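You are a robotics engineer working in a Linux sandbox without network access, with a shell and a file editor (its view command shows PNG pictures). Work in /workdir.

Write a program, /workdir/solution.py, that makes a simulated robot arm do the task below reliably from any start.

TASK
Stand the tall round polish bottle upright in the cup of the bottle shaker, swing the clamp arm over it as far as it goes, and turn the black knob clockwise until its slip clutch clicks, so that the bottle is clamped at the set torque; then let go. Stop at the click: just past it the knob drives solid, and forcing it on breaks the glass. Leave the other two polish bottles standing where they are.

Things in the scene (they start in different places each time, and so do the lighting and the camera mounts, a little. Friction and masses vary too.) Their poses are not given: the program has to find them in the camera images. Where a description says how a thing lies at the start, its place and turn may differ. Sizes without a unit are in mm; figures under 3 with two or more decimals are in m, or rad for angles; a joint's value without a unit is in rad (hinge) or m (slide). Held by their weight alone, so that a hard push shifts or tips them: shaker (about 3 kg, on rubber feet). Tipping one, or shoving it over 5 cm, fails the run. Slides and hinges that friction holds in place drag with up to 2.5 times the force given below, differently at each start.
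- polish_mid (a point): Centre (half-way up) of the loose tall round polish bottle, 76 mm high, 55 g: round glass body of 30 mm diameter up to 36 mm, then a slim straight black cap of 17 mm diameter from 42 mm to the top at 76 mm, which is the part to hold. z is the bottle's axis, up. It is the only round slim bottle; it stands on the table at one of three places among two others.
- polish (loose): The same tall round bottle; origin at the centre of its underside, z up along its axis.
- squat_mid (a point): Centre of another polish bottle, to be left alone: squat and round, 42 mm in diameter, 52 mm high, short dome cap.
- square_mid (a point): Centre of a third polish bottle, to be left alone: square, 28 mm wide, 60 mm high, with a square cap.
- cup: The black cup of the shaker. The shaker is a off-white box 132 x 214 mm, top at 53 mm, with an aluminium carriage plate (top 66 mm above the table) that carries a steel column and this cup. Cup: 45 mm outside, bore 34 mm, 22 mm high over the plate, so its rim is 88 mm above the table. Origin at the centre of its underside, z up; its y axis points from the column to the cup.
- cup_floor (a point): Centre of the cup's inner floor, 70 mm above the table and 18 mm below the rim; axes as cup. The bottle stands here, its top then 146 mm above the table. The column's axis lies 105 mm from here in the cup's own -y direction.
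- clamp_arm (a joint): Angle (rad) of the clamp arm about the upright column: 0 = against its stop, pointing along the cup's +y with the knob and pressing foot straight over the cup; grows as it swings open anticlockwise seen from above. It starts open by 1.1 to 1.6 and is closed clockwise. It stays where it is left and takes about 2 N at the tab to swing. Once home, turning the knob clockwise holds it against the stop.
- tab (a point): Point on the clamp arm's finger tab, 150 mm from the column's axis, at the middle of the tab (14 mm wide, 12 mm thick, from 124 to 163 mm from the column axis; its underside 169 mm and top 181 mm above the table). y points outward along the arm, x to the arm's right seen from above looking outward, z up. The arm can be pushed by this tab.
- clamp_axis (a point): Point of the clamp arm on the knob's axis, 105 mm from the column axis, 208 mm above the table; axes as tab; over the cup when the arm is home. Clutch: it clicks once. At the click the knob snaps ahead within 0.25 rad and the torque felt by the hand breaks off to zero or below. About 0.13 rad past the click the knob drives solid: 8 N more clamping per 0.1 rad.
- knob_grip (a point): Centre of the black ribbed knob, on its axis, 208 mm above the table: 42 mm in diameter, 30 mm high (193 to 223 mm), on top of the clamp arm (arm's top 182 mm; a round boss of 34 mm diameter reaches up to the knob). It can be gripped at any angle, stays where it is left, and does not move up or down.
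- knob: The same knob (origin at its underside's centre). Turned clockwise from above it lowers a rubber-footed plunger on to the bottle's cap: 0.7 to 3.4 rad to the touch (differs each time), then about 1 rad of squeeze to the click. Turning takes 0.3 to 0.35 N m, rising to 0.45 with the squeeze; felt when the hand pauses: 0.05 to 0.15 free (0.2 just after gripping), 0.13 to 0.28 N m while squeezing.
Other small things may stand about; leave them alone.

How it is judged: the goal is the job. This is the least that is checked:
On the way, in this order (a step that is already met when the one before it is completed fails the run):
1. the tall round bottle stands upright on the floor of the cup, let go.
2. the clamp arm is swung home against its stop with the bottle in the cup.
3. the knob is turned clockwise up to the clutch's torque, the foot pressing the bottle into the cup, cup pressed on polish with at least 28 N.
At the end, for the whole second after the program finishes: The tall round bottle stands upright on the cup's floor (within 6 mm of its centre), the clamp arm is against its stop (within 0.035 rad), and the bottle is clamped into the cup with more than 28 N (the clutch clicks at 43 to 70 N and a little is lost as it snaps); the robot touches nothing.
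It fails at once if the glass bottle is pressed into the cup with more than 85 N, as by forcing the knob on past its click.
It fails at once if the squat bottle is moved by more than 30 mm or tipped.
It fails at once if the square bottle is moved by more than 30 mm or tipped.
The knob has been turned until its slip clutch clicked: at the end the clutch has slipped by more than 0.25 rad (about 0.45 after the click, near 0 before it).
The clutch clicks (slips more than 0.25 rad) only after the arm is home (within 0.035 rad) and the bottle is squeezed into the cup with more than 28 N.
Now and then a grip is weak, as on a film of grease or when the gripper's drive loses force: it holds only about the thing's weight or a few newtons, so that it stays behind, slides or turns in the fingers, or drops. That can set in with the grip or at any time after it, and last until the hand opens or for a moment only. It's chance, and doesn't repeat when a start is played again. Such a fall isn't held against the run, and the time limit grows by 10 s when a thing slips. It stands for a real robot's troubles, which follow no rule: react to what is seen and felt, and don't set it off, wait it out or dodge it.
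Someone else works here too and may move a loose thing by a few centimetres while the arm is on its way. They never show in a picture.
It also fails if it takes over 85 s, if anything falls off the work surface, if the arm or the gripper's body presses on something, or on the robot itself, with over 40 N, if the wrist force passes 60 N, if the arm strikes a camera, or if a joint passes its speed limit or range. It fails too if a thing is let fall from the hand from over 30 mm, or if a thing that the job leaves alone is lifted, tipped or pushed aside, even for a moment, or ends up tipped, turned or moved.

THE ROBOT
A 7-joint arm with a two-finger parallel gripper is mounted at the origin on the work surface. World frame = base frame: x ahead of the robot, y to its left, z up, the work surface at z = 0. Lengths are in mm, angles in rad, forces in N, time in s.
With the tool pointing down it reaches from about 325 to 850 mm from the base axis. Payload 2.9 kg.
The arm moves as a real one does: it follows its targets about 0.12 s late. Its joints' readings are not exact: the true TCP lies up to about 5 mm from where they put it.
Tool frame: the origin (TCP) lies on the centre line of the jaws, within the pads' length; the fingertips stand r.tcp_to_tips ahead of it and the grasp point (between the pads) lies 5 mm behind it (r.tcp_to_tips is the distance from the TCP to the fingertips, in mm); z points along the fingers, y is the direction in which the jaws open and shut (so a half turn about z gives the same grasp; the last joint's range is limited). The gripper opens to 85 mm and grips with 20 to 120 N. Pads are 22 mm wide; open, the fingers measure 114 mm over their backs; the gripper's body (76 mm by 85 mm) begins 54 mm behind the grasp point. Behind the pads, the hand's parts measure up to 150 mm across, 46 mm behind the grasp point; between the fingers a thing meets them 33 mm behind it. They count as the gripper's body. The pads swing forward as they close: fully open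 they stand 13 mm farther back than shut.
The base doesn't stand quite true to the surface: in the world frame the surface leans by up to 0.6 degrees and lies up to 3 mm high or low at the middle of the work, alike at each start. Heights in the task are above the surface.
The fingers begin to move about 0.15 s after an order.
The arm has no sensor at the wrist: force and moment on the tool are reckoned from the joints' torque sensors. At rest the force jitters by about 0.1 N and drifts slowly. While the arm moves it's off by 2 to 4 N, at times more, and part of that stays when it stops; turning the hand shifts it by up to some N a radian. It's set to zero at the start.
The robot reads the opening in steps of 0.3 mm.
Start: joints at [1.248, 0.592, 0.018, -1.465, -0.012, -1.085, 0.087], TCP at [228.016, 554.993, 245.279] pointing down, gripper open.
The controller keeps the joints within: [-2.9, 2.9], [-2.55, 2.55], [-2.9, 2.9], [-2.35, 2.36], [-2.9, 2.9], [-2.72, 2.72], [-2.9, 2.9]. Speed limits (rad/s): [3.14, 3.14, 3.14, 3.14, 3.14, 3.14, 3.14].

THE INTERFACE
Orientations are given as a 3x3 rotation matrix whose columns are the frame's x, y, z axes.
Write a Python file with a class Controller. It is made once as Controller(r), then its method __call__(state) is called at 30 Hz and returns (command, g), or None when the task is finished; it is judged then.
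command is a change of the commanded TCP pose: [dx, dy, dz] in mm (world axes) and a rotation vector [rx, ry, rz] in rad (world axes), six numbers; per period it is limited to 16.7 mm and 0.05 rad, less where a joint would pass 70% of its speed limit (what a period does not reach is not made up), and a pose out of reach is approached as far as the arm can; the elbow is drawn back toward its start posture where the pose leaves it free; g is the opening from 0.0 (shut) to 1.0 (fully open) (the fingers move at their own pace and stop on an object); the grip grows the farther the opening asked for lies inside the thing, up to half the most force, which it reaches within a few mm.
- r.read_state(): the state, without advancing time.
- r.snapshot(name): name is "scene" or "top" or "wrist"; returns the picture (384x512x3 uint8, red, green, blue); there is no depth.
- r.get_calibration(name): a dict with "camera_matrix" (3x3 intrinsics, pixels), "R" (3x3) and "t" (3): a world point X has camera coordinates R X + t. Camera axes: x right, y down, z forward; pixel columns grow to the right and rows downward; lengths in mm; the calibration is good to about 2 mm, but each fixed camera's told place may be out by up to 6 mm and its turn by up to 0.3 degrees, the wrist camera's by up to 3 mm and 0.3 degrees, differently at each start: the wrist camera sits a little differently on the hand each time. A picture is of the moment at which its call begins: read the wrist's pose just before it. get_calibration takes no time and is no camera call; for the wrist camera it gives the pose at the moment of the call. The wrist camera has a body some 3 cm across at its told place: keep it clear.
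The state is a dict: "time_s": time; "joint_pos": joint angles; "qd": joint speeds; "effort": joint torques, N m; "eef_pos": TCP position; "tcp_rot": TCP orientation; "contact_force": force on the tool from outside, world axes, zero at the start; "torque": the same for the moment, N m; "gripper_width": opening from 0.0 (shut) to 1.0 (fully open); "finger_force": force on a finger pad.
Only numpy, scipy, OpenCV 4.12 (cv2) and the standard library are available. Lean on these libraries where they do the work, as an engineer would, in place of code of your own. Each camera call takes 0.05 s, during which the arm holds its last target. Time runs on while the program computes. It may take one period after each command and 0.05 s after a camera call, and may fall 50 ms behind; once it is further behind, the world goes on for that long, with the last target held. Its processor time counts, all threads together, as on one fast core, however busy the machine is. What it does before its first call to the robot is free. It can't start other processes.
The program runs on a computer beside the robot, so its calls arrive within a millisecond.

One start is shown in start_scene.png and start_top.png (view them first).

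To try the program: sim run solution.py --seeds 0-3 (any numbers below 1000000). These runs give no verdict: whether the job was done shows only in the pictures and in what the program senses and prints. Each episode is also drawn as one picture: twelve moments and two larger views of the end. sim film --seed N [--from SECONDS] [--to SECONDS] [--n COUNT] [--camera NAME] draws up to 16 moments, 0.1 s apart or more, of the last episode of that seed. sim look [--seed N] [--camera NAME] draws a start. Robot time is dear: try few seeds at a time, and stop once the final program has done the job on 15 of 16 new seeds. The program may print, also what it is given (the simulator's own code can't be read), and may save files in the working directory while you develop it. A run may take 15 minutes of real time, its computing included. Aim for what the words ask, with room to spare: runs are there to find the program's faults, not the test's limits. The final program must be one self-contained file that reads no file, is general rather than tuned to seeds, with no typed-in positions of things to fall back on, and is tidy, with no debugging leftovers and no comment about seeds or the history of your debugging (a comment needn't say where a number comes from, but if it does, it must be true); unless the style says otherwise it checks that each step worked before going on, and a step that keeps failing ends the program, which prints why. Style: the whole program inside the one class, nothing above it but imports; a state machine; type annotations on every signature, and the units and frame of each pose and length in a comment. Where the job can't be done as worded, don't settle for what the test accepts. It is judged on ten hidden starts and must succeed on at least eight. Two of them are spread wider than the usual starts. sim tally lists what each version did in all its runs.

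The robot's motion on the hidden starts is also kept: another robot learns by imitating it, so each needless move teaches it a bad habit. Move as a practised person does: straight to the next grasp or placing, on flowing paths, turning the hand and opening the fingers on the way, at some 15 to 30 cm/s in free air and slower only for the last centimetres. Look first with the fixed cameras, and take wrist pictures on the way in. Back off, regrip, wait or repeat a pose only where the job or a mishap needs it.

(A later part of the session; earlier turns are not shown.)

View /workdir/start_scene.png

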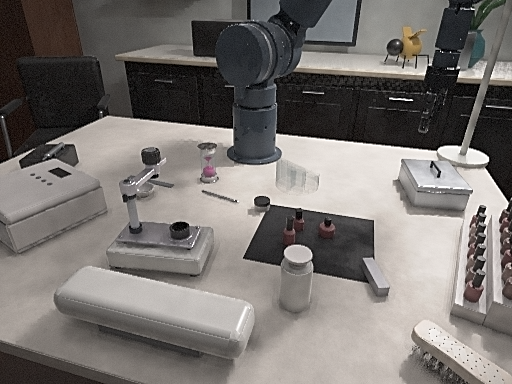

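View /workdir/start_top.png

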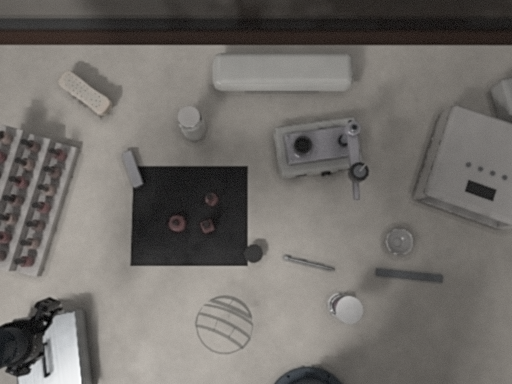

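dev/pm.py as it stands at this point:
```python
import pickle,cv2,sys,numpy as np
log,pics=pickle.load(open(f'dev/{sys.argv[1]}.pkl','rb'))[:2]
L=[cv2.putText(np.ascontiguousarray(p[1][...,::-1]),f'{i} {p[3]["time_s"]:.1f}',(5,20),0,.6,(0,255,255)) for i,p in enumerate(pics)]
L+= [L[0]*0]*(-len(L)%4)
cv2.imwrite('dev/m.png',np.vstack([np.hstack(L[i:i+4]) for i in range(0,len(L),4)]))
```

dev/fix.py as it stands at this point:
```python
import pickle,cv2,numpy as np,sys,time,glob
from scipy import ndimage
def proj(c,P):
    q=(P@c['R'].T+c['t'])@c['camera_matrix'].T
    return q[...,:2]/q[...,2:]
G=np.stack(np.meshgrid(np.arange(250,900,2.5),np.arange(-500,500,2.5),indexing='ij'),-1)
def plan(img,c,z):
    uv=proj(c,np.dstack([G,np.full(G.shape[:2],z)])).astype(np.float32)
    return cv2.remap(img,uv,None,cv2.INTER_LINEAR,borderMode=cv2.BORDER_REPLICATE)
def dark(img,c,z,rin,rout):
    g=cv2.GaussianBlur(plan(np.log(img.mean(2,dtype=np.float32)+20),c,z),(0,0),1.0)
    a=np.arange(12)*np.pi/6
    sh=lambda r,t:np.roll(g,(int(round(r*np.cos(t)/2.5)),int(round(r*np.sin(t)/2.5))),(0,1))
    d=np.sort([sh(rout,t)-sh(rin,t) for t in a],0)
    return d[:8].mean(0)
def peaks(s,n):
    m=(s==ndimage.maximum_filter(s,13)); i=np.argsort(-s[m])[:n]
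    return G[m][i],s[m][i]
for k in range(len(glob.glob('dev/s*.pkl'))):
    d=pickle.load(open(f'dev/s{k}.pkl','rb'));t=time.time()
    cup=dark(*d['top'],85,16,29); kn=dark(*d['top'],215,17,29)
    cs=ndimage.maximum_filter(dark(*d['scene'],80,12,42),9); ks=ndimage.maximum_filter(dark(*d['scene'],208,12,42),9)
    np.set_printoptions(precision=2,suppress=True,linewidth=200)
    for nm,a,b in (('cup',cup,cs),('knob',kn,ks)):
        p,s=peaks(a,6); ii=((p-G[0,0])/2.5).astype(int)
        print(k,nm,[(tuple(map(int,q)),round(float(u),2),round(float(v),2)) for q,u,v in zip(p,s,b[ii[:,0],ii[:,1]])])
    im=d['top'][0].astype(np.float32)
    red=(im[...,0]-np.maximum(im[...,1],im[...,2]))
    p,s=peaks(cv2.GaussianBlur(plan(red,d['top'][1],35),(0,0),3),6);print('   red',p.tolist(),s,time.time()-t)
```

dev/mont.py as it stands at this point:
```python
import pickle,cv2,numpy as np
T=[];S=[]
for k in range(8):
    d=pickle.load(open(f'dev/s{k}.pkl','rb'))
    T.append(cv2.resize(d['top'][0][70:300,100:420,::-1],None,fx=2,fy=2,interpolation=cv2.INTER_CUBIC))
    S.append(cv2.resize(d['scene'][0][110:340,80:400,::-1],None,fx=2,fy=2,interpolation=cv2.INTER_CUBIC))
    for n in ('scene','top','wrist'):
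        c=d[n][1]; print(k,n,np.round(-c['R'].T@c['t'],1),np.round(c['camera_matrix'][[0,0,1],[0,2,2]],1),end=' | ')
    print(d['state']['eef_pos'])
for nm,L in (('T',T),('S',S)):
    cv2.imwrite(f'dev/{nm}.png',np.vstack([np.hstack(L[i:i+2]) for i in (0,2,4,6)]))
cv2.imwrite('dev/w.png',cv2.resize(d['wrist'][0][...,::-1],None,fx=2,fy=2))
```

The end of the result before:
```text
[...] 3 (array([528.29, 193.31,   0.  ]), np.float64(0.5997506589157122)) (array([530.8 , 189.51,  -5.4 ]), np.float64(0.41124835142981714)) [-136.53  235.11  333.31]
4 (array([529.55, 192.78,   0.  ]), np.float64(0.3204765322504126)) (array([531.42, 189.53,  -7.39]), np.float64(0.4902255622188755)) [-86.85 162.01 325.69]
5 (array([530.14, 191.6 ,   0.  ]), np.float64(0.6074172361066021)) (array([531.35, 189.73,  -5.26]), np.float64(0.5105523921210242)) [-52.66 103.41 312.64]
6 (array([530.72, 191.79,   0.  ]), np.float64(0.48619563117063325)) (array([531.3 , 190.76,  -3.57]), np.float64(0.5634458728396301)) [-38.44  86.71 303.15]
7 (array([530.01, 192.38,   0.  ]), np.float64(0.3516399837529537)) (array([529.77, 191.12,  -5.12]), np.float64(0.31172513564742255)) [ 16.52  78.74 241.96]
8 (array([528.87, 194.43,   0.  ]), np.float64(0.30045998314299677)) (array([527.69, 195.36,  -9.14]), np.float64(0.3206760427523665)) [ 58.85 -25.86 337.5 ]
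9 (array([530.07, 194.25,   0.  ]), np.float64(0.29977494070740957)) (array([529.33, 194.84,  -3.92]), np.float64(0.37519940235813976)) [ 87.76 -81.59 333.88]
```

```bash
cd /workdir; cat > solution.py <<'E'
from collections import deque
from typing import Any, Callable, Generator, Optional

import cv2
import numpy as np
from scipy import ndimage
from scipy.optimize import least_squares, linear_sum_assignment
from scipy.spatial.transform import Rotation


class Controller:
    """Stands the tall polish bottle in the shaker's cup and clamps it there."""

    Order = tuple[np.ndarray, float]
    Steps = Generator[Order, None, Any]
    View = dict[str, np.ndarray]

    PERIOD = 1 / 30
    LAG = 0.125
    STROKE = 85.0
    FAST = 250.0
    TURN_RATE = 1.4
    CAP_GRIP = 65.0
    RIM, FLOOR, REACH, KNOB_TOP = 88.0, 70.0, 105.0, 223.0
    WRIST_START, WRIST_END = -2.15, 2.75

    def __init__(self, r: Any) -> None:
        self.r = r
        self.grid = np.stack(np.meshgrid(np.arange(250, 870, 2.5), np.arange(-450, 600, 2.5), indexing="ij"), -1)
        self.shapes = self._bottle_shapes()
        window = np.hanning(15)[1:-1]
        self.window = window / window.sum()
        self.state = r.read_state()
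        rot = self.state["tcp_rot"]
        self.goal = np.r_[self.state["eef_pos"], np.arctan2(rot[1, 0], rot[0, 0]), 0.0]
        self.trail = deque([self.goal.copy()] * len(self.window), len(self.window))
        self.history = deque([np.r_[self.state["time_s"], self.goal[:3]]], 12)
        self.sent_pos, self.sent_rot = self.goal[:3].copy(), self._rotation(self.goal)
        self.trim = np.zeros(3)
        self.trimming = np.ones(3)
        self.opening = self.STROKE
        self.mount = np.zeros(3)
        self.tries: dict[str, int] = {}
        self.states = {"survey": self._survey, "fetch": self._fetch, "carry": self._carry, "insert": self._insert,
                       "swing": self._swing, "grip": self._grip, "turn": self._turn, "leave": self._leave}
        self.name = "survey"
        self.steps = self._survey()

    def __call__(self, state: dict[str, Any]) -> Optional[Order]:
        self.state = state
        while self.name != "end":
            try:
                return next(self.steps)
            except StopIteration as done:
                self.name = done.value
                if self.name != "end":
                    self.steps = self.states[self.name]()
        return None

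    # ------------------------------------------------------------------ states

    def _survey(self) -> Steps:
        top, scene, wrist = self._look("top"), self._look("scene"), self._look("wrist")
        self.mount = self._calibrate(wrist)
        self.bottles = self._find_bottles(top)
        self.votes = np.zeros(len(self.bottles))
        for view in (top, scene):
            red = self._redness(view)
            for i, place in enumerate(self.bottles):
                self.votes[i] += 0.5 * self._tallness(view, red, place)
        self.cup, self.knob = self._find_shaker(top, scene)
        print("survey", self.bottles, self.votes, self.cup, self.knob, self.mount)
        return "fetch"
        yield

    def _fetch(self) -> Steps:
        self.opening = 48.0
        def over(z: float) -> np.ndarray:
            return np.r_[self.bottles[self.votes.argmax()][:2], z, 0.45, 0.0]
        yield from self._go(lambda: over(135), self.FAST, watch=self._track_bottles)
        yield from self._go(lambda: over(self.CAP_GRIP), 110, watch=self._track_bottles)
        yield from self._settle()
        self._track_bottles()
        self.opening = 0.0
        yield from self._wait_fingers()
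        s = self.state
        self.held = s["tcp_rot"].T @ (self.bottles[self.votes.argmax()] - s["eef_pos"])
        print("held", self.held, s["gripper_width"] * 85, s["finger_force"])
        self.held[1] = 0
        return "carry"

    def _carry(self) -> Steps:
        up = self.goal + [0, 0, 85, 0, 0]
        self.cup_seen = []
        self.cup_top = self.cup.copy()
        yield from self._go(lambda: up, 200)
        yield from self._go(lambda: self._over_cup(self.RIM + 30), self.FAST, watch=self._track_cup, every=6)
        yield from self._go(lambda: self._over_cup(self.RIM + 8), 70, watch=self._track_cup, every=6)
        return "insert"

    def _over_cup(self, z: float) -> np.ndarray:
        pose = np.r_[self.cup[:2], z, 0.55, 0]
        pose[:3] -= self._rotation(pose).apply(self.held)
        return pose

    def _insert(self) -> Steps:
        yield from self._settle()
        self._track_cup()
        base = self._force()[2]
        hit = yield from self._go(lambda: self._over_cup(self.FLOOR - 8), 30, stop=lambda: self._force()[2] - base > 5)
        if not hit:
            hit = yield from self._settle(stop=lambda: self._force()[2] - base > 5)
        self._halt()
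        print("insert", hit, self.state["eef_pos"] + self.state["tcp_rot"] @ self.held)
        self._look("wrist")
        self.opening = self.STROKE
        for _ in range(10):
            yield self._tick()
        self.knob[:2] += (self.cup - self.cup_top)[:2]
        return "swing"

    def _column(self) -> np.ndarray:
        chord = (self.knob - self.cup)[:2]
        half = np.linalg.norm(chord) / 2
        return self.cup[:2] + chord / 2 + np.array([-chord[1], chord[0]]) / (2 * half) * np.sqrt(self.REACH ** 2 - half ** 2)

    @staticmethod
    def _unit(angle: Any) -> np.ndarray:
        return np.stack([np.cos(angle), np.sin(angle)], -1)

    @staticmethod
    def _bearing(v: np.ndarray) -> float:
        return float(np.arctan2(v[1], v[0]))

    def _arm_angles(self) -> tuple[float, float]:
        home = self._bearing(self.cup[:2] - self.column)
        return home, home + (self._bearing(self.knob[:2] - self.column) - home + 1) % (2 * np.pi) - 1

    def _pusher(self, angle: float, gap: float, z: float, yaw: float) -> np.ndarray:
        behind = self._unit(angle + np.pi / 2)
        depth = 10 * abs(behind @ self._unit(yaw)) + 4.5 * abs(behind @ self._unit(yaw + np.pi / 2))
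        pad = self.column + 151 * self._unit(angle) + (7 + depth + gap) * behind
        return np.r_[pad + 47 * self._unit(yaw + np.pi / 2), z, yaw, 0.0]

    def _swing(self) -> Steps:
        self.column = self._column()
        home, _ = self._arm_angles()
        yaw = float(np.clip(self._bearing(self.cup) - self.WRIST_START, home, home + 0.6))
        up = self.goal.copy(); up[2] = 240; 
        def watch() -> None:
            if self._track_knob():
                self.column = self._column()
        yield from self._go(lambda: up, self.FAST)
        yield from self._go(lambda: self._pusher(self._arm_angles()[1], 16, 245, yaw), self.FAST, watch=watch, every=6)
        yield from self._go(lambda: self._pusher(self._arm_angles()[1], 12, 172, yaw), 150, watch=watch, every=6)
        home, start = self._arm_angles()
        print("swing", home, start, self.column, yaw)
        yield from self._go(lambda: self._pusher(start, 0, 172, yaw), 60)
        for angle in np.linspace(start, home + 0.08, 16)[1:]:
            yield from self._go(lambda: self._pusher(angle, 0, 172, yaw), 150)
        yield from self._go(lambda: self._pusher(home, -4, 172, yaw), 20)
        yield from self._settle()
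        for _ in range(8):
            yield self._tick()
        self.knob[:2] = self.cup[:2]
        self._track_knob()
        yield from self._go(lambda: self._pusher(home, 10, 180, yaw), 100)
        return "grip"

    def _grip(self) -> Steps:
        up = self.goal.copy(); up[2] = 245
        yaw = self._bearing(self.cup) - self.WRIST_START
        yield from self._go(lambda: up, 200)
        yield from self._go(lambda: np.r_[self.knob[:2], 248, yaw, 0], 150, watch=self._track_knob, every=6)
        self.opening = 62
        yield from self._go(lambda: np.r_[self.knob[:2], 210, yaw, 0], 90, watch=self._track_knob, every=6)
        yield from self._settle()
        self._track_knob()
        yield from self._go(lambda: np.r_[self.knob[:2], 210, yaw, 0], 90)
        yield from self._settle()
        self.zero = self._drag()
        self.opening = 0
        yield from self._wait_fingers()
        self._track_knob()
        return "turn"

    def _drag(self) -> float:
        moment = self.state["tcp_rot"].T @ self.state["torque"]
        return float(-(moment[2] - 0.09 * moment[0] + 0.265 * moment[1]))

    def _turn(self) -> Steps:
        end = self.goal.copy(); end[3] -= self.WRIST_END - self.state["joint_pos"][6]
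        seen = [0.0]
        def clicked() -> bool:
            drag = self._drag() - self.zero
            seen.append(drag)
            return len(seen) > 40 and max(seen[-2:]) < 0.08
        hit = yield from self._go(lambda: end, 10, rate=0.6, stop=clicked)
        self._halt()
        print("turn", hit, self.state["joint_pos"][6])
        self._track_knob()
        for _ in range(15):
            yield self._tick()
        self._track_knob()
        return "leave"

    def _leave(self) -> Steps:
        self.opening = 70
        yield from self._wait_fingers()
        self._track_knob()
        up = self.goal + [0, 0, 60, 0, 0]
        yield from self._go(lambda: up, 150)
        yield from self._settle()
        self._track_knob()
        return "end"

    # ------------------------------------------------------------------ motion

    @staticmethod
    def _rotation(pose: np.ndarray) -> Rotation:
        return Rotation.from_euler("ZYX", [pose[3], pose[4], np.pi])

    def _tick(self) -> Order:
        self.trail.append(self.goal.copy())
        pose = self.window @ np.array(self.trail)
        now = self.state["time_s"]
        past = np.array(self.history)
        due = np.array([np.interp(now - self.LAG, past[:, 0], past[:, i]) for i in (1, 2, 3)])
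        calm = 1 / (1 + (np.linalg.norm(pose[:3] - due) / 6) ** 2)
        self.trim = np.clip(self.trim + 0.13 * calm * self.trimming * (due - self.state["eef_pos"]), -12, 12)
        self.history.append(np.r_[now, pose[:3]])
        shift = pose[:3] + self.trim - self.sent_pos
        shift *= min(1.0, 16.0 / (np.linalg.norm(shift) + 1e-9))
        turn = (self._rotation(pose) * self.sent_rot.inv()).as_rotvec()
        turn *= min(1.0, 0.049 / (np.linalg.norm(turn) + 1e-9))
        self.sent_pos += shift
        self.sent_rot = Rotation.from_rotvec(turn) * self.sent_rot
        return np.r_[shift, turn], self.opening / self.STROKE

    def _go(self, target: Callable[[], np.ndarray], speed: float, rate: float = TURN_RATE,
            watch: Optional[Callable[[], Any]] = None, every: int = 10,
            stop: Optional[Callable[[], bool]] = None) -> Steps:
        count = 0
        while True:
            count += 1
            if watch and count % every == 0:
                watch()
            if stop and stop():
                return True
            rest = target() - self.goal
            periods = max(np.linalg.norm(rest[:3]) / speed, np.linalg.norm(rest[3:]) / rate) / self.PERIOD
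            self.goal += rest / max(periods, 1.0)
            yield self._tick()
            if periods <= 1.0:
                return False

    def _settle(self, stop: Optional[Callable[[], bool]] = None) -> Steps:
        for _ in range(len(self.window) + 2):
            if stop and stop():
                return True
            yield self._tick()
        return False

    def _halt(self) -> None:
        yaw = self._bearing(self.state["tcp_rot"][:, 0])
        self.goal[3] += (yaw - self.goal[3] + np.pi) % (2 * np.pi) - np.pi
        self.goal[:3] = self.state["eef_pos"]
        self.trail.extend([self.goal.copy()] * len(self.window))

    def _wait_fingers(self) -> Steps:
        widths = []
        while len(widths) < 9 or (np.ptp(widths[-3:]) > 0.005 and len(widths) < 45):
            yield self._tick()
            widths.append(self.state["gripper_width"])

    def _force(self) -> np.ndarray:
        return self.state["contact_force"]

    # ------------------------------------------------------------------ vision

    def _look(self, name: str) -> View:
        state, cal = self.r.read_state(), self.r.get_calibration(name)
        eye = -cal["R"].T @ cal["t"]
        if name == "wrist":
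            eye -= state["tcp_rot"] @ self.mount
        return {"rgb": self.r.snapshot(name), "eye": eye, "lens": cal["camera_matrix"] @ cal["R"],
                "tcp": state["eef_pos"], "rot": state["tcp_rot"], "width": state["gripper_width"] * self.STROKE}

    @staticmethod
    def _project(view: View, points: np.ndarray) -> np.ndarray:
        rays = (points - view["eye"]) @ view["lens"].T
        return rays[..., :2] / rays[..., 2:]

    @staticmethod
    def _on_plane(view: View, pixel: np.ndarray, z: float) -> np.ndarray:
        ray = np.linalg.solve(view["lens"], np.r_[pixel, 1.0])
        return view["eye"] + ray * (z - view["eye"][2]) / ray[2]

    @staticmethod
    def _sample(image: np.ndarray, pixels: np.ndarray) -> np.ndarray:
        return cv2.remap(image, pixels.astype(np.float32), None, cv2.INTER_LINEAR, borderMode=cv2.BORDER_REPLICATE)

    @staticmethod
    def _grey(view: View) -> np.ndarray:
        return cv2.GaussianBlur(cv2.cvtColor(view["rgb"].astype(np.float32), cv2.COLOR_RGB2GRAY), (0, 0), 0.7)

    @staticmethod
    def _redness(view: View) -> np.ndarray:
        some = view["rgb"][::8, ::8].reshape(-1, 3).astype(np.float32)
        white = np.median(some[some.sum(1) >= np.median(some.sum(1))], 0)
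        mix = np.array([[1.0, -0.5, -0.5]]) / white
        return cv2.GaussianBlur(cv2.transform(view["rgb"].astype(np.float32), mix), (0, 0), 0.7)

    def _unhidden(self, view: View, points: np.ndarray, holding: bool = False) -> np.ndarray:
        half = float(view["width"]) / 2
        tips = 14 - 13 * (half / 42.5) ** 2.5
        boxes = [[(x, y, z) for x in (-38, 38) for y in (-43, 43) for z in (-59, -90)] +
                 [(x, y, -38) for x in (-20, 20) for y in (-25, 25)]]
        for side in (-1, 1):
            boxes.append([(x, side * (half + y), tips + z) for x in (-12, 12) for y, z in ((-1, 1), (10, 1), (-1, -38), (20, -38))])
            boxes.append([(x, side * y, z) for x in (-19, 19) for y, z in
                          ((half, tips - 36), (half + 30, tips - 42), (76, -70), (8, -70))])
        if holding:
            boxes.append([self.held + (x, y, z) for x in (-16, 16) for y in (-16, 16) for z in (0, -42)])
        clear = np.zeros(view["rgb"].shape[:2], np.uint8)
        clear[4:-4, 4:-4] = 1
        for box in boxes:
            corners = self._project(view, np.array(box) @ view["rot"].T + view["tcp"])
            cv2.fillConvexPoly(clear, cv2.convexHull(corners.astype(np.int32)), 0)
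        return self._sample(cv2.erode(clear, np.ones((5, 5))), self._project(view, points)[None])[0] > 0

    def _fit_outline(self, view: View, image: np.ndarray, points: np.ndarray, along: np.ndarray, place: np.ndarray,
                     spans: tuple[int, ...], free: int) -> tuple[np.ndarray, float]:
        place = place.copy()
        for span in spans:
            pixels = self._project(view, points + place)
            tangent = self._project(view, points + place + 0.1 * along) - pixels
            normal = tangent[:, ::-1] * [1, -1] / np.linalg.norm(tangent, axis=1, keepdims=True)
            steps = np.arange(-span - 1, span + 1.01, 0.25)
            profile = self._sample(image, pixels[:, None] + steps[:, None] * normal[:, None])
            rise = ndimage.gaussian_filter1d(profile[:, 8:] - profile[:, :-8], 1.5)
            edges = pixels + steps[4:-4][rise.argmax(1), None] * normal
            weight = np.clip(rise.max(1) / max(np.median(rise.max(1)), 1e-6), 0, 1)

            def miss(x: np.ndarray) -> np.ndarray:
                return ((self._project(view, points + np.r_[x, place[free:]]) - edges) * normal).sum(1)
            place[:free] = least_squares(lambda x: weight * miss(x), place[:free], loss="cauchy", f_scale=0.6,
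                                         max_nfev=10, xtol=1e-5, ftol=1e-3).x
        return place, float(np.mean((abs(miss(place[:free])) < 0.8) & (weight > 0.3)))

    def _calibrate(self, view: View) -> np.ndarray:
        points, along = [], []
        for side in (-1, 1):
            for a, b in (((9.7, 47.5, 1), (9.7, 44, 1)), ((8, 42.5, 1), (-8, 42.5, 1)), ((-9.7, 42.5, -3), (-9.7, 42.5, -21))):
                line = np.linspace(a, b, 10) * [1, side, 1]
                points.append(line)
                along.append(-side * np.gradient(line, axis=0))
        rot = view["rot"]
        place, good = self._fit_outline(view, self._grey(view), np.vstack(points) @ rot.T, np.vstack(along) @ rot.T,
                                        view["tcp"], (9, 5, 3), 3)
        return rot.T @ (place - view["tcp"])

    def _plan(self, view: View, image: np.ndarray, z: float) -> np.ndarray:
        return self._sample(image, self._project(view, np.dstack([self.grid, np.full(self.grid.shape[:2], z)])))

    def _dark_disc(self, view: View, z: float, inner: float, outer: float) -> np.ndarray:
        plan = cv2.GaussianBlur(self._plan(view, np.log(self._grey(view) + 20), z), (0, 0), 0.8)
        contrast = [np.roll(plan, np.rint(outer / 2.5 * u).astype(int), (0, 1)) - np.roll(plan, np.rint(inner / 2.5 * u).astype(int), (0, 1))
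                    for u in self._unit(np.arange(12) * np.pi / 6)]
        return np.sort(contrast, 0)[:8].mean(0)

    def _find_shaker(self, top: View, scene: View) -> tuple[np.ndarray, np.ndarray]:
        found = []
        for z, middle in ((85, 80), (215, 208)):
            above = self._dark_disc(top, z, 16.5, 29)
            aside = ndimage.maximum_filter(self._dark_disc(scene, middle, 12, 42), 9)
            peaks = (above == ndimage.maximum_filter(above, 13)) & (above > 0.08)
            found.append((self.grid[peaks], np.minimum(above, aside)[peaks]))
        (cups, cup_score), (knobs, knob_score) = found
        apart = np.linalg.norm(cups[:, None] - knobs, axis=2)
        score = np.where((apart > 85) & (apart < 175), cup_score[:, None] + knob_score, -1)
        i, j = np.unravel_index(score.argmax(), score.shape)
        return np.r_[cups[i], self.RIM], np.r_[knobs[j], self.KNOB_TOP]

    def _bottle_shapes(self) -> list[tuple[np.ndarray, np.ndarray]]:
        def solid(profile: list[tuple[float, float]], corners: int = 16, turn: float = 0.0) -> np.ndarray:
            ring = self._unit(turn + np.arange(corners) * 2 * np.pi / corners)
            return np.vstack([np.c_[radius * ring, np.full(corners, z)] for radius, z in profile])
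        shapes = [(solid([(15, 0), (15, 36), (8.5, 42)]), solid([(8.5, 42), (8.5, 76)])),
                  (solid([(21, 0), (21, 22), (8.5, 32)]), solid([(8.5, 32), (8.5, 50)]))]
        return shapes + [(solid([(19, 0), (19, 31)], 4, turn), solid([(10, 32), (10, 60)], 4, turn))
                         for turn in np.arange(6) * np.pi / 12]

    def _match(self, view: View, red: np.ndarray, place: np.ndarray, body: np.ndarray, cap: np.ndarray) -> float:
        middle = self._project(view, place + body.mean(0))
        half = int(np.linalg.norm(np.cross(view["lens"][0], view["lens"][2])) * 36 / ((place - view["eye"]) @ view["lens"][2])) + 2
        model = np.zeros((4 * (2 * half + 1),) * 2, np.uint8)
        for part, value in ((body, 255), (cap, 0)):
            corners = (self._project(view, place + part) - middle + half + 0.5) * 4 - 0.5
            cv2.fillConvexPoly(model, cv2.convexHull(np.rint(corners * 16).astype(np.int32)), value, shift=4)
        zoom = 2 if half < 25 else 1
        model = cv2.GaussianBlur(cv2.resize(model, None, fx=zoom / 4, fy=zoom / 4, interpolation=cv2.INTER_AREA).astype(np.float32), (0, 0), 1.1 * zoom)
        patch = cv2.getRectSubPix(red, (2 * half + 13,) * 2, tuple(middle.tolist()))
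        return float(cv2.matchTemplate(cv2.resize(patch, None, fx=zoom, fy=zoom), model, cv2.TM_CCOEFF_NORMED).max())

    def _tallness(self, view: View, red: np.ndarray, place: np.ndarray) -> float:
        scores = [self._match(view, red, place, *shape) for shape in self.shapes]
        return float(np.clip(scores[0] - max(scores[1:]), -0.06, 0.06)) if max(scores) > 0.86 else 0.0

    def _red_things(self, view: View, red: np.ndarray) -> list[tuple[np.ndarray, float]]:
        count, _, stats, centres = cv2.connectedComponentsWithStats((red > 0.075).astype(np.uint8))
        focal = np.linalg.norm(np.cross(view["lens"][0], view["lens"][2]))
        things = []
        for i in range(1, count):
            place = self._on_plane(view, centres[i], 22.0)
            area = stats[i, cv2.CC_STAT_AREA] * ((place - view["eye"]) @ view["lens"][2] / focal) ** 2
            if 120 < area < 3000:
                things.append((place - [0, 0, 22], area))
        return things

    def _find_bottles(self, top: View) -> np.ndarray:
        red = self._redness(top)
        places = np.array([place for place, _ in self._red_things(top, red)])
        crowd = (np.linalg.norm(places[:, None] - places, axis=2) < 110).sum(1)
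        keep = [p for p, n in zip(places, crowd) if n <= 4 and 280 < np.linalg.norm(p) < 800]
        keep.sort(key=lambda p: -max(self._match(top, red, p, *shape) for shape in self.shapes))
        return np.array(keep[:3])

    def _fit_bottle(self, view: View, red: np.ndarray, place: np.ndarray) -> tuple[np.ndarray, float]:
        toward = (view["eye"] - place)[:2]
        facing, half = self._bearing(toward), np.arccos(min(15 / np.linalg.norm(toward), 1.0))
        angles = facing + np.r_[np.linspace(-half, half, 24), half + np.linspace(0, 0.7, 6), -half - np.linspace(0, 0.7, 6),
                                [half] * 8, [-half] * 8]
        heights = np.r_[[1.0] * 24, [36.0] * 12, np.tile(np.linspace(5, 31, 8), 2)]
        points = np.c_[14.8 * self._unit(angles), heights]
        along = np.c_[self._unit(angles + np.pi / 2), np.zeros(len(angles))]
        along[36:44], along[44:] = (0, 0, 1), (0, 0, -1)
        seen = self._unhidden(view, points + place)
        if seen.mean() < 0.6:
            return place, 0.0
        return self._fit_outline(view, red, points[seen], along[seen], place, (9, 4, 2), 2)

    def _track_bottles(self) -> None:
        view = self._look("wrist")
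        red = self._redness(view)
        places = np.array([place for place, _ in self._red_things(view, red)]).reshape(-1, 3)
        apart = np.linalg.norm(self.bottles[:, None] - places, axis=2)
        for i, j in zip(*linear_sum_assignment(np.minimum(apart, 90))):
            if apart[i, j] < 90 and self._unhidden(view, places[j] + self.shapes[0][0]).mean() > 0.7:
                self.votes[i] += self._tallness(view, red, places[j])
                place, good = self._fit_bottle(view, red, places[j]) if i == self.votes.argmax() else (places[j], 1.0)
                if i == self.votes.argmax(): print("  bottle", i, place.round(1), good, self.votes.round(2), view["tcp"].round())
                if good > 0.5:
                    self.bottles[i] = place

    def _fit_circle(self, view: View, centre: np.ndarray, radius: float, sign: int, arc: float, search: float,
                    free: int, holding: bool = False) -> tuple[np.ndarray, float]:
        angles = self._bearing(centre - view["eye"]) + np.linspace(-arc / 2, arc / 2, 48, endpoint=False)
        ring = np.c_[self._unit(angles), np.zeros(48)]
        seen = self._unhidden(view, centre + radius * ring, holding)
        if seen.mean() < 0.85:
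            return centre, 0.0
        ring, grey = ring[seen], self._grey(view)
        steps = np.arange(-search, search + 0.1, 1.0)
        tries = centre + np.stack(np.meshgrid(steps, steps, [0.0]), -1).reshape(-1, 1, 3)
        shade = np.log(grey + 20)
        inside, outside = (self._sample(shade, self._project(view, tries + (radius + d) * ring[::2])) for d in (-1.5, 1.5))
        best = tries[np.minimum(sign * (inside - outside), 0.25).mean(1).argmax(), 0]
        along = sign * np.c_[-ring[:, 1], ring[:, 0], ring[:, 2]]
        return self._fit_outline(view, grey, radius * ring, along, best, (3, 2), free)

    def _track_cup(self) -> None:
        view = self._look("wrist")
        place, good = self._fit_circle(view, self.cup, 22.5, -1, 4.0, 18, 2, True)
        print("  cup", place.round(1), good, self._fit_circle(view, self.cup, 22.5, -1, 4.0, 18, 3, True)[0].round(1), view["tcp"].round())
        if good > 0.7:
            self.cup = place

    def _track_knob(self) -> bool:
        view = self._look("wrist")
        place, good = self._fit_circle(view, self.knob, 13.0, 1, 2 * np.pi, 14, 3)
        print("  knob", place.round(1), good, view["tcp"].round(1))
        if good > 0.7:
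            self.knob = place
        return good > 0.7
E
cat > dev/tail.py <<'E'


import pickle as _pk, os as _os
_Base = Controller
class _R:
    def __init__(s, r): s.r = r; s.pics = []; s.tcp_to_tips = r.tcp_to_tips
    def read_state(s): return s.r.read_state()
    def get_calibration(s, n): return s.r.get_calibration(n)
    def snapshot(s, n):
        st = s.r.read_state(); c = s.r.get_calibration(n); im = s.r.snapshot(n); s.pics.append((n, im, c, st)); return im
class Controller(_Base):
    def __init__(s, r):
        s.log = []; super().__init__(_R(r))
    def __call__(s, st):
        try:
            o = super().__call__(st)
        except Exception:
            s.dump(); raise
        s.log.append(dict(st, tag=s.name, ref=s.history[-1][1:], trim=s.trim.copy(), goal=s.goal.copy(), g=s.opening))
        if o is None: s.dump()
        return o
    def dump(s):
        _pk.dump((s.log, s.r.pics, s.mount), open('/workdir/dev/last.pkl', 'wb'))
E
cat > dev/go.sh <<'E'
#!/bin/bash
cd /workdir; cat solution.py dev/tail.py > dev/rec.py
for s in "$@"; do rm -f dev/last.pkl; sim run dev/rec.py --seeds $s-$s; mv dev/last.pkl dev/r$s.pkl; done
E
chmod +x dev/go.sh
cat > dev/off.py <<'E'
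import sys,pickle,time,glob,numpy as np
sys.path.insert(0,'/workdir')
from solution import Controller
np.set_printoptions(precision=2,suppress=True,linewidth=200)
class F:
    def __init__(s,d): s.d=d
    def read_state(s): return s.d['state']
    def get_calibration(s,n): return s.d[n][1]
    def snapshot(s,n): return s.d[n][0]
if __name__=='__main__':
  for k in range(len(glob.glob('dev/s*.pkl'))-1):
    d=pickle.load(open(f'dev/s{k}.pkl','rb'));c=Controller(F(d));t=time.process_time();next(c.steps,None);print(k,time.process_time()-t)
E
python3 dev/off.py
```

```text
survey [[469.83 363.81   0.  ]
 [528.08 193.13   0.  ]
 [372.67 705.22   0.  ]] [-0.06  0.03  0.  ] [652.5 -75.   88. ] [ 522.5 -140.   223. ] [-1.65 -0.36 -1.86]
0 0.5928993789999999
survey [[423.92 252.87   0.  ]
 [578.43 276.93   0.  ]
 [479.99 379.82   0.  ]] [-0.06  0.    0.02] [625. -10.  88.] [ 547.5 -107.5  223. ] [-1.26 -3.3  -1.36]
1 0.550037039
survey [[442.23 193.47   0.  ]
 [593.88 371.44   0.  ]
 [409.14 318.86   0.  ]] [-0.05  0.03 -0.02] [595.  -22.5  88. ] [472.5 -82.5 223. ] [-2.37 -0.83 -0.63]
2 0.525465326
survey [[465.52 215.82   0.  ]
 [552.61 278.72   0.  ]
 [368.93 697.98   0.  ]] [-0.06 -0.01  0.02] [642.5  17.5  88. ] [550. -50. 223.] [ 0.05 -1.11 -2.12]
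3 0.5278452680000001
survey [[433.85 352.93   0.  ]
 [584.08 398.64   0.  ]
 [365.51 698.14   0.  ]] [-0.06  0.03  0.02] [605.   97.5  88. ] [482.5  37.5 223. ] [ 0.35 -1.22  1.58]
4 0.5077283329999998
survey [[581.02 294.21   0.  ]
 [471.85 320.77   0.  ]
 [366.57 698.51   0.  ]] [-0.03 -0.    0.01] [605.   97.5  88. ] [502.5  50.  223. ] [ 1.94 -0.68  0.6 ]
5 0.5253023670000001
survey [[548.55 345.12   0.  ]
 [426.6  357.42   0.  ]
 [359.71 697.58   0.  ]] [-0.06  0.03  0.01] [580.   67.5  88. ] [465. -30. 223.] [-0.12 -0.38 -2.95]
6 0.5472588580000002
survey [[446.93 252.99   0.  ]
 [466.67 345.49   0.  ]
 [473.74 170.93   0.  ]] [-0.06 -0.01  0.02] [680. -40.  88.] [572.5 -95.  223. ] [-0.12 -2.02 -1.62]
7 0.555767908
```

```bash
cd /workdir; cat > dev/t.py <<'E'
from off import *
for k in (0,3,4,5):
    d=pickle.load(open(f'dev/s{k}.pkl','rb'));c=Controller(F(d));v=c._look('top');red=c._redness(v)
    print(k,[(int(p[0]),int(p[1]),int(a),round(max(c._match(v,red,p,*s) for s in c.shapes),2)) for p,a in c._red_things(v,red)])
E
python3 dev/t.py
```

```text
0 [(643, 636, 453, 0.92), (573, 734, 359, 0.83), (528, 193, 427, 0.92), (507, 669, 418, 0.85), (469, 363, 1230, 0.94), (435, 762, 153, 0.53), (372, 705, 340, 0.85)]
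3 [(640, 785, 241, 0.85), (639, 628, 304, 0.9), (572, 725, 286, 0.81), (552, 278, 200, 0.93), (505, 662, 227, 0.83), (465, 215, 1232, 0.94), (431, 759, 380, 0.86), (368, 697, 388, 0.91), (346, 389, 291, 0.9)]
4 [(1096, 582, 152, 0.28), (1091, 541, 176, 0.31), (1087, 378, 958, 0.37), (1091, 84, 825, 0.48), (1085, 35, 490, 0.16), (1086, -9, 1082, 0.23), (1094, -50, 340, 0.32), (1097, -475, 156, 0.46), (1078, -369, 125, 0.46), (1071, -450, 132, 0.37), (1064, -50, 298, 0.24), (1053, -281, 225, 0.27), (1050, -325, 326, 0.36), (1027, 841, 278, 0.26), (1036, -5, 218, 0.3), (1002, 230, 2203, 0.32), (1027, 292, 235, 0.36), (989, -36, 2482, 0.4), (1012, 861, 190, 0.42), (992, 758, 1661, 0.55), (1019, -143, 364, 0.47), (1010, -198, 1057, 0.43), (1009, -255, 824, 0.48), (1013, -498, 206, 0.44), (981, 836, 1117, 0.23), (1007, 808, 174, 0.29), (1010, -438, 345, 0.45), (992, 713, 125, 0.34), (982, 802, 165, 0.31), (990, -472, 129, 0.38), (976, 718, 188, 0.27), (965, -104, 520, 0.36), (966, -128, 198, 0.36), (966, -357, 357, 0.52), (968, -464, 144, 0.31), (963, 183, 292, 0.23), (958, -279, 288, 0.28), (965, -383, 220, 0.51), (957, -435, 226, 0.3), (951, -169, 289, 0.27), (633, 787, 136, 0.86), (584, 398, 399, 0.94), (499, 663, 179, 0.86), (433, 352, 443, 0.95), (426, 760, 352, 0.89), (365, 698, 273, 0.88)]
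5 [(637, 633, 367, 0.92), (581, 294, 1206, 0.94), (568, 726, 380, 0.84), (502, 664, 263, 0.84), (471, 320, 375, 0.91), (428, 760, 283, 0.66), (418, 291, 390, 0.88), (366, 698, 152, 0.88)]
```

```bash
cd /workdir; python3 - <<'E'
s=open('solution.py').read()
a=s.index('        places = np.array([place for place, _ in self._red_things(top, red)])');b=s.index('    def _fit_bottle')
s=s[:a]+'''        things = [place for place, _ in self._red_things(top, red) if 250 < np.linalg.norm(place) < 870]
        scores = np.array([[self._match(top, red, place, *shape) for shape in self.shapes[:3]] for place in things])
        keep = scores.max(1) > 0.75
        things, scores = np.array(things)[keep], scores[keep]
        squat = things[(2 * scores[:, 1] - scores[:, 0]).argmax()]
        return things[np.argsort(np.linalg.norm(things - squat, axis=1))[:3]]

'''+s[b:]
s=s.replace('red > 0.075','red > 0.045').replace('np.arange(-450, 600, 2.5)','np.arange(-400, 400, 2.5)').replace('np.arange(250, 870, 2.5)','np.arange(300, 850, 2.5)')
s=s.replace('return np.sort(contrast, 0)[:8].mean(0)','return np.mean(contrast, 0) - 0.6 * np.std(contrast, 0)')
open('solution.py','w').write(s)
E
python3 dev/t.py | cut -c1-400; python3 dev/off.py
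```

```text
0 [(852, 638, 392, 0.64), (774, 529, 1155, 0.81), (693, 779, 336, 0.63), (668, 708, 442, 0.87), (643, 638, 819, 0.92), (620, 719, 518, 0.71), (598, 648, 374, 0.47), (574, 734, 771, 0.83), (552, 659, 403, 0.63), (529, 193, 782, 0.92), (527, 743, 341, 0.51), (507, 670, 738, 0.85), (470, 363, 1742, 0.95), (479, 757, 363, 0.59), (462, 682, 297, 0.47), (434, 759, 339, 0.5), (418, 233, 543, 0.91), (417,
3 [(769, 521, 798, 0.82), (686, 774, 337, 0.82), (660, 697, 192, 0.75), (638, 787, 752, 0.85), (639, 631, 715, 0.9), (615, 710, 352, 0.55), (591, 797, 182, 0.44), (595, 639, 140, 0.35), (571, 726, 699, 0.81), (554, 277, 683, 0.93), (542, 811, 438, 0.6), (551, 651, 187, 0.53), (524, 737, 249, 0.52), (504, 663, 619, 0.83), (493, 812, 151, 0.49), (477, 748, 356, 0.6), (465, 216, 1753, 0.94), (459, 67
4 [(660, 699, 137, 0.86), (635, 787, 625, 0.86), (634, 629, 472, 0.93), (585, 399, 792, 0.94), (568, 723, 429, 0.82), (539, 808, 238, 0.59), (499, 664, 559, 0.86), (435, 358, 1284, 0.95), (426, 761, 746, 0.89), (429, 241, 435, 0.91), (409, 685, 195, 0.63), (380, 771, 335, 0.67), (366, 699, 626, 0.88)]
5 [(842, 625, 931, 0.64), (811, 559, 349, 0.41), (776, 542, 1823, 0.76), (685, 776, 398, 0.69), (662, 703, 301, 0.87), (638, 634, 735, 0.92), (637, 779, 244, 0.55), (614, 715, 459, 0.72), (582, 294, 1796, 0.94), (592, 644, 242, 0.43), (569, 727, 808, 0.85), (545, 655, 299, 0.62), (520, 738, 237, 0.49), (503, 666, 644, 0.84), (474, 320, 712, 0.91), (475, 750, 404, 0.64), (457, 676, 188, 0.51), (421
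survey [[470.53 363.97   0.  ]
 [418.18 233.37   0.  ]
 [529.52 193.67   0.  ]] [-0.06 -0.02  0.03] [652.5 -75.   88. ] [ 522.5 -140.   223. ] [-1.65 -0.36 -1.86]
0 0.6075753479999999
survey [[424.57 252.8    0.  ]
 [480.84 380.5    0.  ]
 [579.07 278.56   0.  ]] [-0.06  0.02  0.  ] [625. -10.  88.] [ 547.5 -107.5  223. ] [-1.26 -3.3  -1.36]
1 0.6491311990000002
survey [[442.33 192.93   0.  ]
 [408.25 323.76   0.  ]
 [595.09 371.06   0.  ]] [-0.05 -0.02  0.03] [595.  -22.5  88. ] [472.5 -82.5 223. ] [-2.37 -0.83 -0.63]
2 0.6590561830000001
survey [[465.68 216.07   0.  ]
 [554.19 277.97   0.  ]
 [345.51 390.06   0.  ]] [-0.06 -0.01  0.02] [642.5  17.5  88. ] [550. -50. 223.] [ 0.05 -1.11 -2.12]
3 0.5084365399999999
survey [[435.37 358.62   0.  ]
 [429.24 241.33   0.  ]
 [585.26 399.62   0.  ]] [-0.06 -0.01  0.03] [605.   97.5  88. ] [482.5  37.5 223. ] [ 0.35 -1.22  1.58]
4 0.4659049879999997
survey [[582.63 294.29   0.  ]
 [474.32 320.16   0.  ]
 [421.87 292.     0.  ]] [-0.03 -0.    0.03] [605.  95.  88.] [502.5  50.  223. ] [ 1.94 -0.68  0.6 ]
5 0.4611494159999996
survey [[551.48 348.19   0.  ]
 [427.29 358.21   0.  ]
 [442.89 251.92   0.  ]] [-0.06  0.03 -0.01] [580.   67.5  88. ] [465. -30. 223.] [-0.12 -0.38 -2.95]
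6 0.523933929
survey [[446.92 253.33   0.  ]
 [475.61 171.67   0.  ]
 [465.28 347.96   0.  ]] [-0.06  0.02 -0.01] [677.5 -40.   88. ] [570. -95. 223.] [-0.12 -2.02 -1.62]
7 0.5085628389999997
```

```bash
cd /workdir; sed -i 's/^        self.r = r$/        self.r = r\n        cv2.setNumThreads(1)/' solution.py; time dev/go.sh 0; python3 dev/pm.py r0
```

```text
seed 0: stopped at 8.07 s: the force at the wrist passed 60 N (8.07 s, 0.15 s of it while the program computed)
  peaks (forces smoothed over 0.04 s; joint_speed as a share of its limit): {'wrist_N': 60.31, 'joint_speed': 0.16}
  printed:
    survey [[470.42325143 364.12383609   0.        ]
     [418.47296304 233.04678487   0.        ]
     [528.90203978 193.69630825   0.        ]] [-0.06       -0.01802465  0.02632257] [652.5 -75.   88. ] [ 522.5 -140.   223. ] [-1.68488882 -0.35199624 -1.83941512]
      bottle 2 [526.8 195.9   0. ] 0.782608695652174 [-0.24 -0.03  0.06] [332. 432. 210.]
      bottle 2 [528.2 194.6   0. ] 0.9423076923076923 [-0.3  -0.07  0.12] [385. 371. 196.]
      bottle 2 [529.1 193.9   0. ] 0.8653846153846154 [-0.36 -0.11  0.17] [436. 308. 175.]
      bottle 2 [529.7 193.9   0. ] 0.7884615384615384 [-0.42 -0.11  0.23] [522. 195. 138.]
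      bottle 2 [529.7 193.7   0. ] 0.9038461538461539 [-0.42 -0.11  0.29] [536. 197. 104.]
      bottle 2 [529.9 193.4   0. ] 0.9230769230769231 [-0.42 -0.11  0.35] [530. 193.  64.]
    held [-1.42513278  0.16654022 65.49637998] 15.112880562060889 58.43421757221222
      cup [652.5 -75.   88. ] 0.0 [652.5 -75.   88. ] [525. 192. 122.]
      cup [652.5 -75.   88. ] 0.0 [652.5 -75.   88. ] [535. 178. 151.]
      cup [652.5 -75.   88. ] 0.0 [652.5 -75.   88. ] [554. 135. 158.]
      cup [652.5 -75.   88. ] 0.0 [652.5 -75.   88. ] [576.  90. 167.]
      cup [651.1 -74.6  88. ] 0.875 [650.6 -79.   83. ] [598.  46. 176.]
      cup [651.5 -75.   88. ] 0.9166666666666666 [650.4 -78.1  83.2] [619.   1. 180.]
      cup [651.5 -75.   88. ] 0.0 [651.5 -75.   88. ] [639. -43. 184.]
      cup [651.5 -75.   88. ] 0.0 [651.5 -75.   88. ] [654. -74. 160.]
    insert True [654.67104834 -75.97092765  86.55736281]
seed 0 drawn, picture: /workdir/pics/film_10_0.png
1 run
mv: cannot stat 'dev/last.pkl': No such file or directory

real	0m32.718s
user	0m0.061s
sys	0m0.027s
Traceback (most recent call last):
  File "/workdir/dev/pm.py", line 2, in <module>
    log,pics=pickle.load(open(f'dev/{sys.argv[1]}.pkl','rb'))[:2]
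                         ~~~~^^^^^^^^^^^^^^^^^^^^^^^^^^^^^^^
FileNotFoundError: [Errno 2] No such file or directory: 'dev/r0.pkl'
```

```bash
cd /workdir; cat > dev/tail.py <<'E'


import pickle as _pk
_Base = Controller
class _R:
    def __init__(s, r): s.r = r; s.f = open('/workdir/dev/last.pkl', 'wb'); s.tcp_to_tips = r.tcp_to_tips
    def put(s, x): _pk.dump(x, s.f); s.f.flush()
    def read_state(s): return s.r.read_state()
    def get_calibration(s, n): return s.r.get_calibration(n)
    def snapshot(s, n):
        st = s.r.read_state(); c = s.r.get_calibration(n); im = s.r.snapshot(n); s.put((n, im, c, st)); return im
class Controller(_Base):
    def __init__(s, r):
        super().__init__(_R(r))
    def __call__(s, st):
        o = super().__call__(st)
        s.r.put(dict(st, tag=s.name, ref=s.history[-1][1:], trim=s.trim.copy(), goal=s.goal.copy(), g=s.opening, mount=s.mount))
        return o
E
cat > dev/ld.py <<'E'
import pickle,numpy as np
np.set_printoptions(precision=2,suppress=True,linewidth=220)
def load(n):
    f=open(f'/workdir/dev/{n}.pkl','rb');log=[];pics=[]
    try:
        while 1:
            x=pickle.load(f);(log if isinstance(x,dict) else pics).append(x)
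    except Exception: pass
    return log,pics
E
sed -i 's/^log,pics=.*/from ld import load;log,pics=load(sys.argv[1]);pics=pics[int(sys.argv[2]):int(sys.argv[3])] if len(sys.argv)>2 else pics/' dev/pm.py
cat > dev/tr.py <<'E'
import sys;from ld import *
log,_=load(sys.argv[1]);a,b=map(float,sys.argv[2:4]);k=int(sys.argv[4]) if len(sys.argv)>4 else 1
for l in [l for l in log if a<=l['time_s']<=b][::k]:
    R=l['tcp_rot'];m=R.T@l['torque'];F=l['contact_force'];T=l['torque']
    print(f"{l['time_s']:.2f} {l['tag']}",l['eef_pos'].round(1),'e',(l['ref']-l['eef_pos']).round(1),'tr',l['trim'].round(1),'F',F.round(1),'Fc',(F[:2]-np.array([T[1],-T[0]])/.167).round(1),f"mz {m[2]:.2f} {m[2]-.09*m[0]+.265*m[1]:.3f} q7 {l['joint_pos'][6]:.3f} yaw {np.arctan2(R[1,0],R[0,0]):.3f} w {l['gripper_width']*85:.1f} {l['finger_force']:.0f}")
E
sim film --seed 0 --from 7 --to 8.1 --n 8 --camera wrist
```

View /workdir/pics/film_10_0.png

```text
picture: /workdir/pics/part_0_0.png
```

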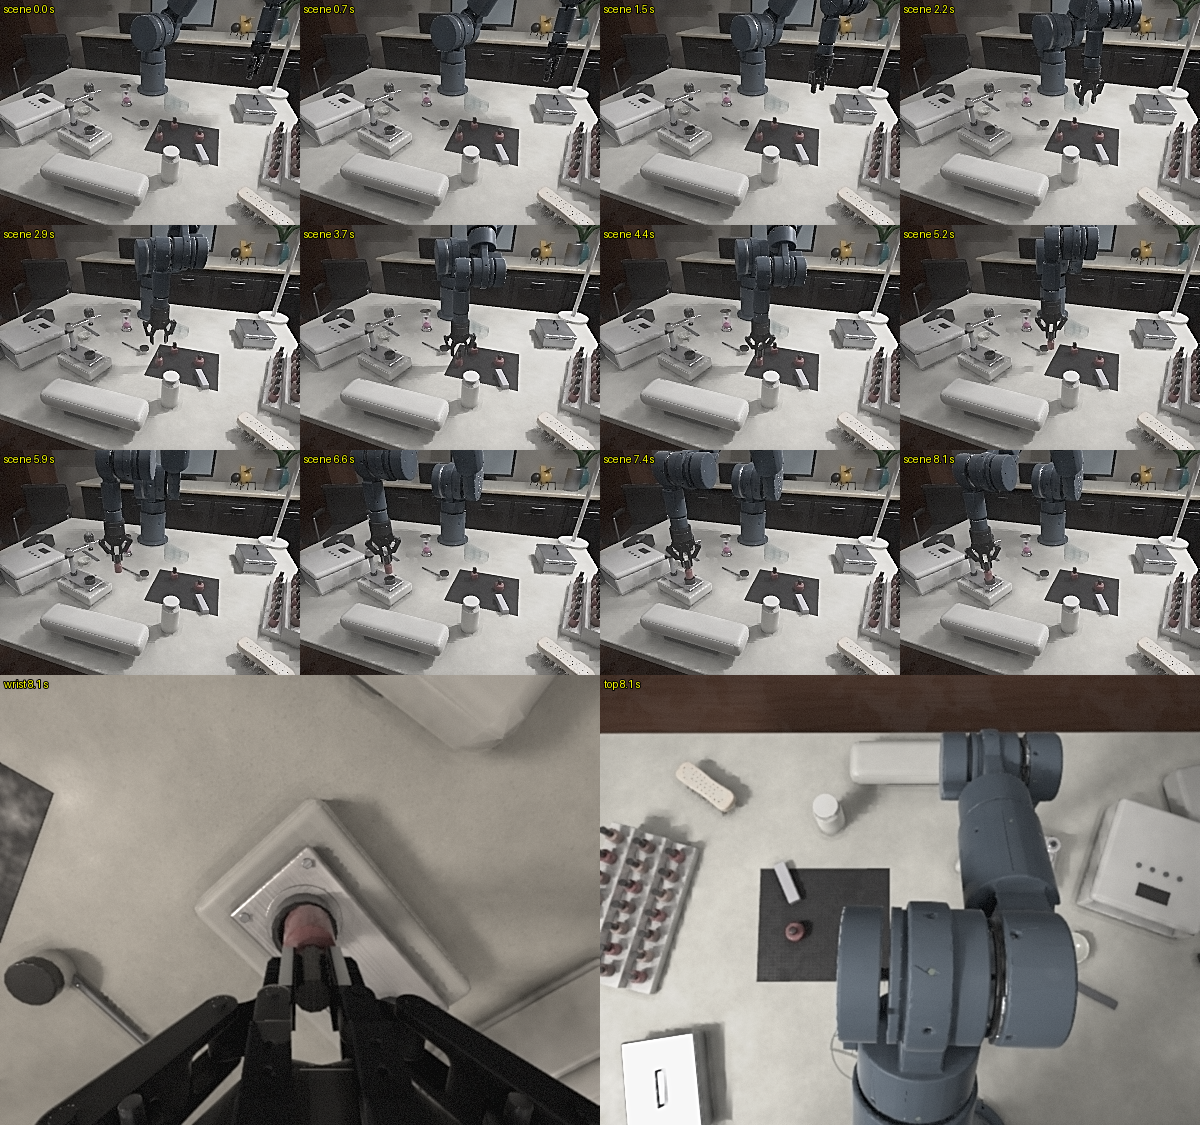

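```bash
cd /workdir; cat > dev/t.py <<'E'
from off import *
import cv2
log,pics=pickle.load(open('dev/survey.pkl','rb'))
D=[pickle.load(open(f'dev/s{k}.pkl','rb')) for k in range(8)]
def view(c,p):
    c.r=F({'state':p[3],p[0]:(p[1],p[2])});return c._look(p[0])
for gam in (1,1.6,2.2):
    Controller._grey=staticmethod(lambda v: cv2.GaussianBlur(255*(cv2.cvtColor(v["rgb"].astype(np.float32), cv2.COLOR_RGB2GRAY)/255)**gam, (0, 0), 0.7))
    M=[]
    for d in D: c=Controller(F(d));M.append(c._calibrate(c._look('wrist')))
    print('gamma',gam,np.mean(M,0),np.std(M,0),M[0]);c.mount=M[0]
    for i in (10,11,12,14,15,16,17): v=view(c,pics[i]);print(' cup',i,*c._fit_circle(v,np.array([651,-78,86.]),22.5,-1,4.,10,3),np.linalg.norm(v['eye']-[651,-78,86.]).round())
    for i in range(14,19): v=view(c,pics[i]);print(' knob',i,*c._fit_circle(v,np.array([520,-140,222.]),13,1,6.28,10,3))
E
python3 dev/t.py
```

```text
gamma 1 [-0.4  -1.24 -1.05] [1.25 0.93 1.4 ] [-1.65 -0.36 -1.86]
 cup 10 [651.36 -77.66  84.1 ] 0.9583333333333334 276.0
 cup 11 [651.26 -76.9   84.46] 0.9791666666666666 260.0
 cup 12 [651.15 -77.41  84.49] 1.0 212.0
 cup 14 [654.81 -77.35  82.54] 1.0 358.0
 cup 15 [654.36 -77.    81.39] 0.9791666666666666 324.0
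 cup 16 [653.75 -75.13  82.16] 1.0 312.0
 cup 17 [654.25 -74.7   84.92] 0.9375 331.0
 knob 14 [ 520.66 -140.17  223.58] 0.9583333333333334
 knob 15 [ 520.46 -141.25  221.34] 0.9791666666666666
 knob 16 [ 520.35 -140.35  222.4 ] 0.9761904761904762
 knob 17 [ 520.19 -139.63  221.36] 0.9583333333333334
 knob 18 [ 521.09 -139.81  222.28] 0.9791666666666666
gamma 1.6 [-0.59 -1.23 -0.56] [1.26 0.94 1.38] [-1.91 -0.3  -1.36]
 cup 10 [651.34 -76.9   85.74] 0.9583333333333334 276.0
 cup 11 [651.31 -76.35  86.  ] 0.9791666666666666 260.0
 cup 12 [651.22 -76.81  85.77] 1.0 213.0
 cup 14 [653.61 -77.18  84.77] 1.0 358.0
 cup 15 [653.85 -76.68  83.49] 0.9583333333333334 324.0
 cup 16 [652.94 -75.62  87.36] 0.9166666666666666 313.0
 cup 17 [653.34 -76.38  89.37] 0.875 332.0
 knob 14 [ 520.67 -140.26  223.31] 0.9583333333333334
 knob 15 [ 520.41 -141.23  221.29] 0.9791666666666666
 knob 16 [ 520.28 -140.32  222.24] 0.9761904761904762
 knob 17 [ 520.18 -139.56  221.22] 0.9583333333333334
 knob 18 [ 521.13 -139.74  222.1 ] 0.9791666666666666
gamma 2.2 [-0.72 -1.21 -0.25] [1.27 0.94 1.38] [-2.08 -0.29 -1.04]
 cup 10 [651.38 -75.3   88.7 ] 0.9375 277.0
 cup 11 [651.39 -75.78  87.46] 0.9583333333333334 261.0
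 cup 12 [651.33 -76.29  86.93] 0.9791666666666666 213.0
 cup 14 [652.31 -77.04  87.05] 1.0 359.0
 cup 15 [653.32 -76.47  85.47] 0.9583333333333334 324.0
 cup 16 [651.99 -76.36  93.11] 0.8125 313.0
 cup 17 [652.96 -77.38  91.99] 0.8541666666666666 332.0
 knob 14 [ 520.77 -140.36  222.91] 0.9583333333333334
 knob 15 [ 520.39 -141.34  220.97] 0.9791666666666666
 knob 16 [ 520.14 -140.38  221.95] 0.9761904761904762
 knob 17 [ 520.08 -139.5   220.95] 0.9583333333333334
 knob 18 [ 521.1 -139.7  222. ] 0.9791666666666666
```

```bash
cd /workdir; cat > dev/t.py <<'E'
import pickle,numpy as np
from scipy.optimize import least_squares
from scipy.signal import lfilter
np.set_printoptions(precision=4,suppress=True,linewidth=200)
log,pics=pickle.load(open('dev/survey.pkl','rb'))
t=np.array([l['time_s'] for l in log]);cmd=np.array([np.r_[l['cmd'],l['yaw']] for l in log]);pos=np.array([np.r_[l['eef_pos'],np.arctan2(l['tcp_rot'][1,0],l['tcp_rot'][0,0])] for l in log])
tt=np.arange(0,t[-1],.001)
# cmd[i] is in force during the period ending at t[i]
def sim(u,d,a,b):
    x=u[np.clip(np.searchsorted(t-1/30,tt,'right')-1,0,None)]-u[0]
    for tau in (a,b): k=np.exp(-.001/abs(tau));x=lfilter([1-k],[1,-k],x)
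    return np.interp(t-d,tt,x)+u[0]
for ax,lo,hi in ((1,.5,2.2),(0,.5,2.2),(1,4.5,6.2),(3,12.2,13),(3,13.7,14.5),(2,8.1,8.6)):
    m=(t>lo)&(t<hi);r=least_squares(lambda v:(sim(cmd[:,ax],*v[:3])+v[3]-pos[:,ax])[m]*(100 if ax==3 else 1),[.02,.06,.03,0]);print(ax,r.x,r.fun.std())
E
python3 dev/t.py
```

```text
1 [ 0.0928  0.0231  0.0238 -0.2453] 0.8095880044309083
0 [0.0826 0.0198 0.0189 0.787 ] 1.0914157938315883
1 [ 0.1099  0.0127  0.0124 -0.1845] 0.9226612782672867
3 [0.0472 0.066  0.0137 0.0033] 0.04254765965876688
3 [0.0368 0.0444 0.0444 0.0035] 0.06420861850051302
2 [0.1127 0.0078 0.0077 0.0103] 1.9860578808120675
```

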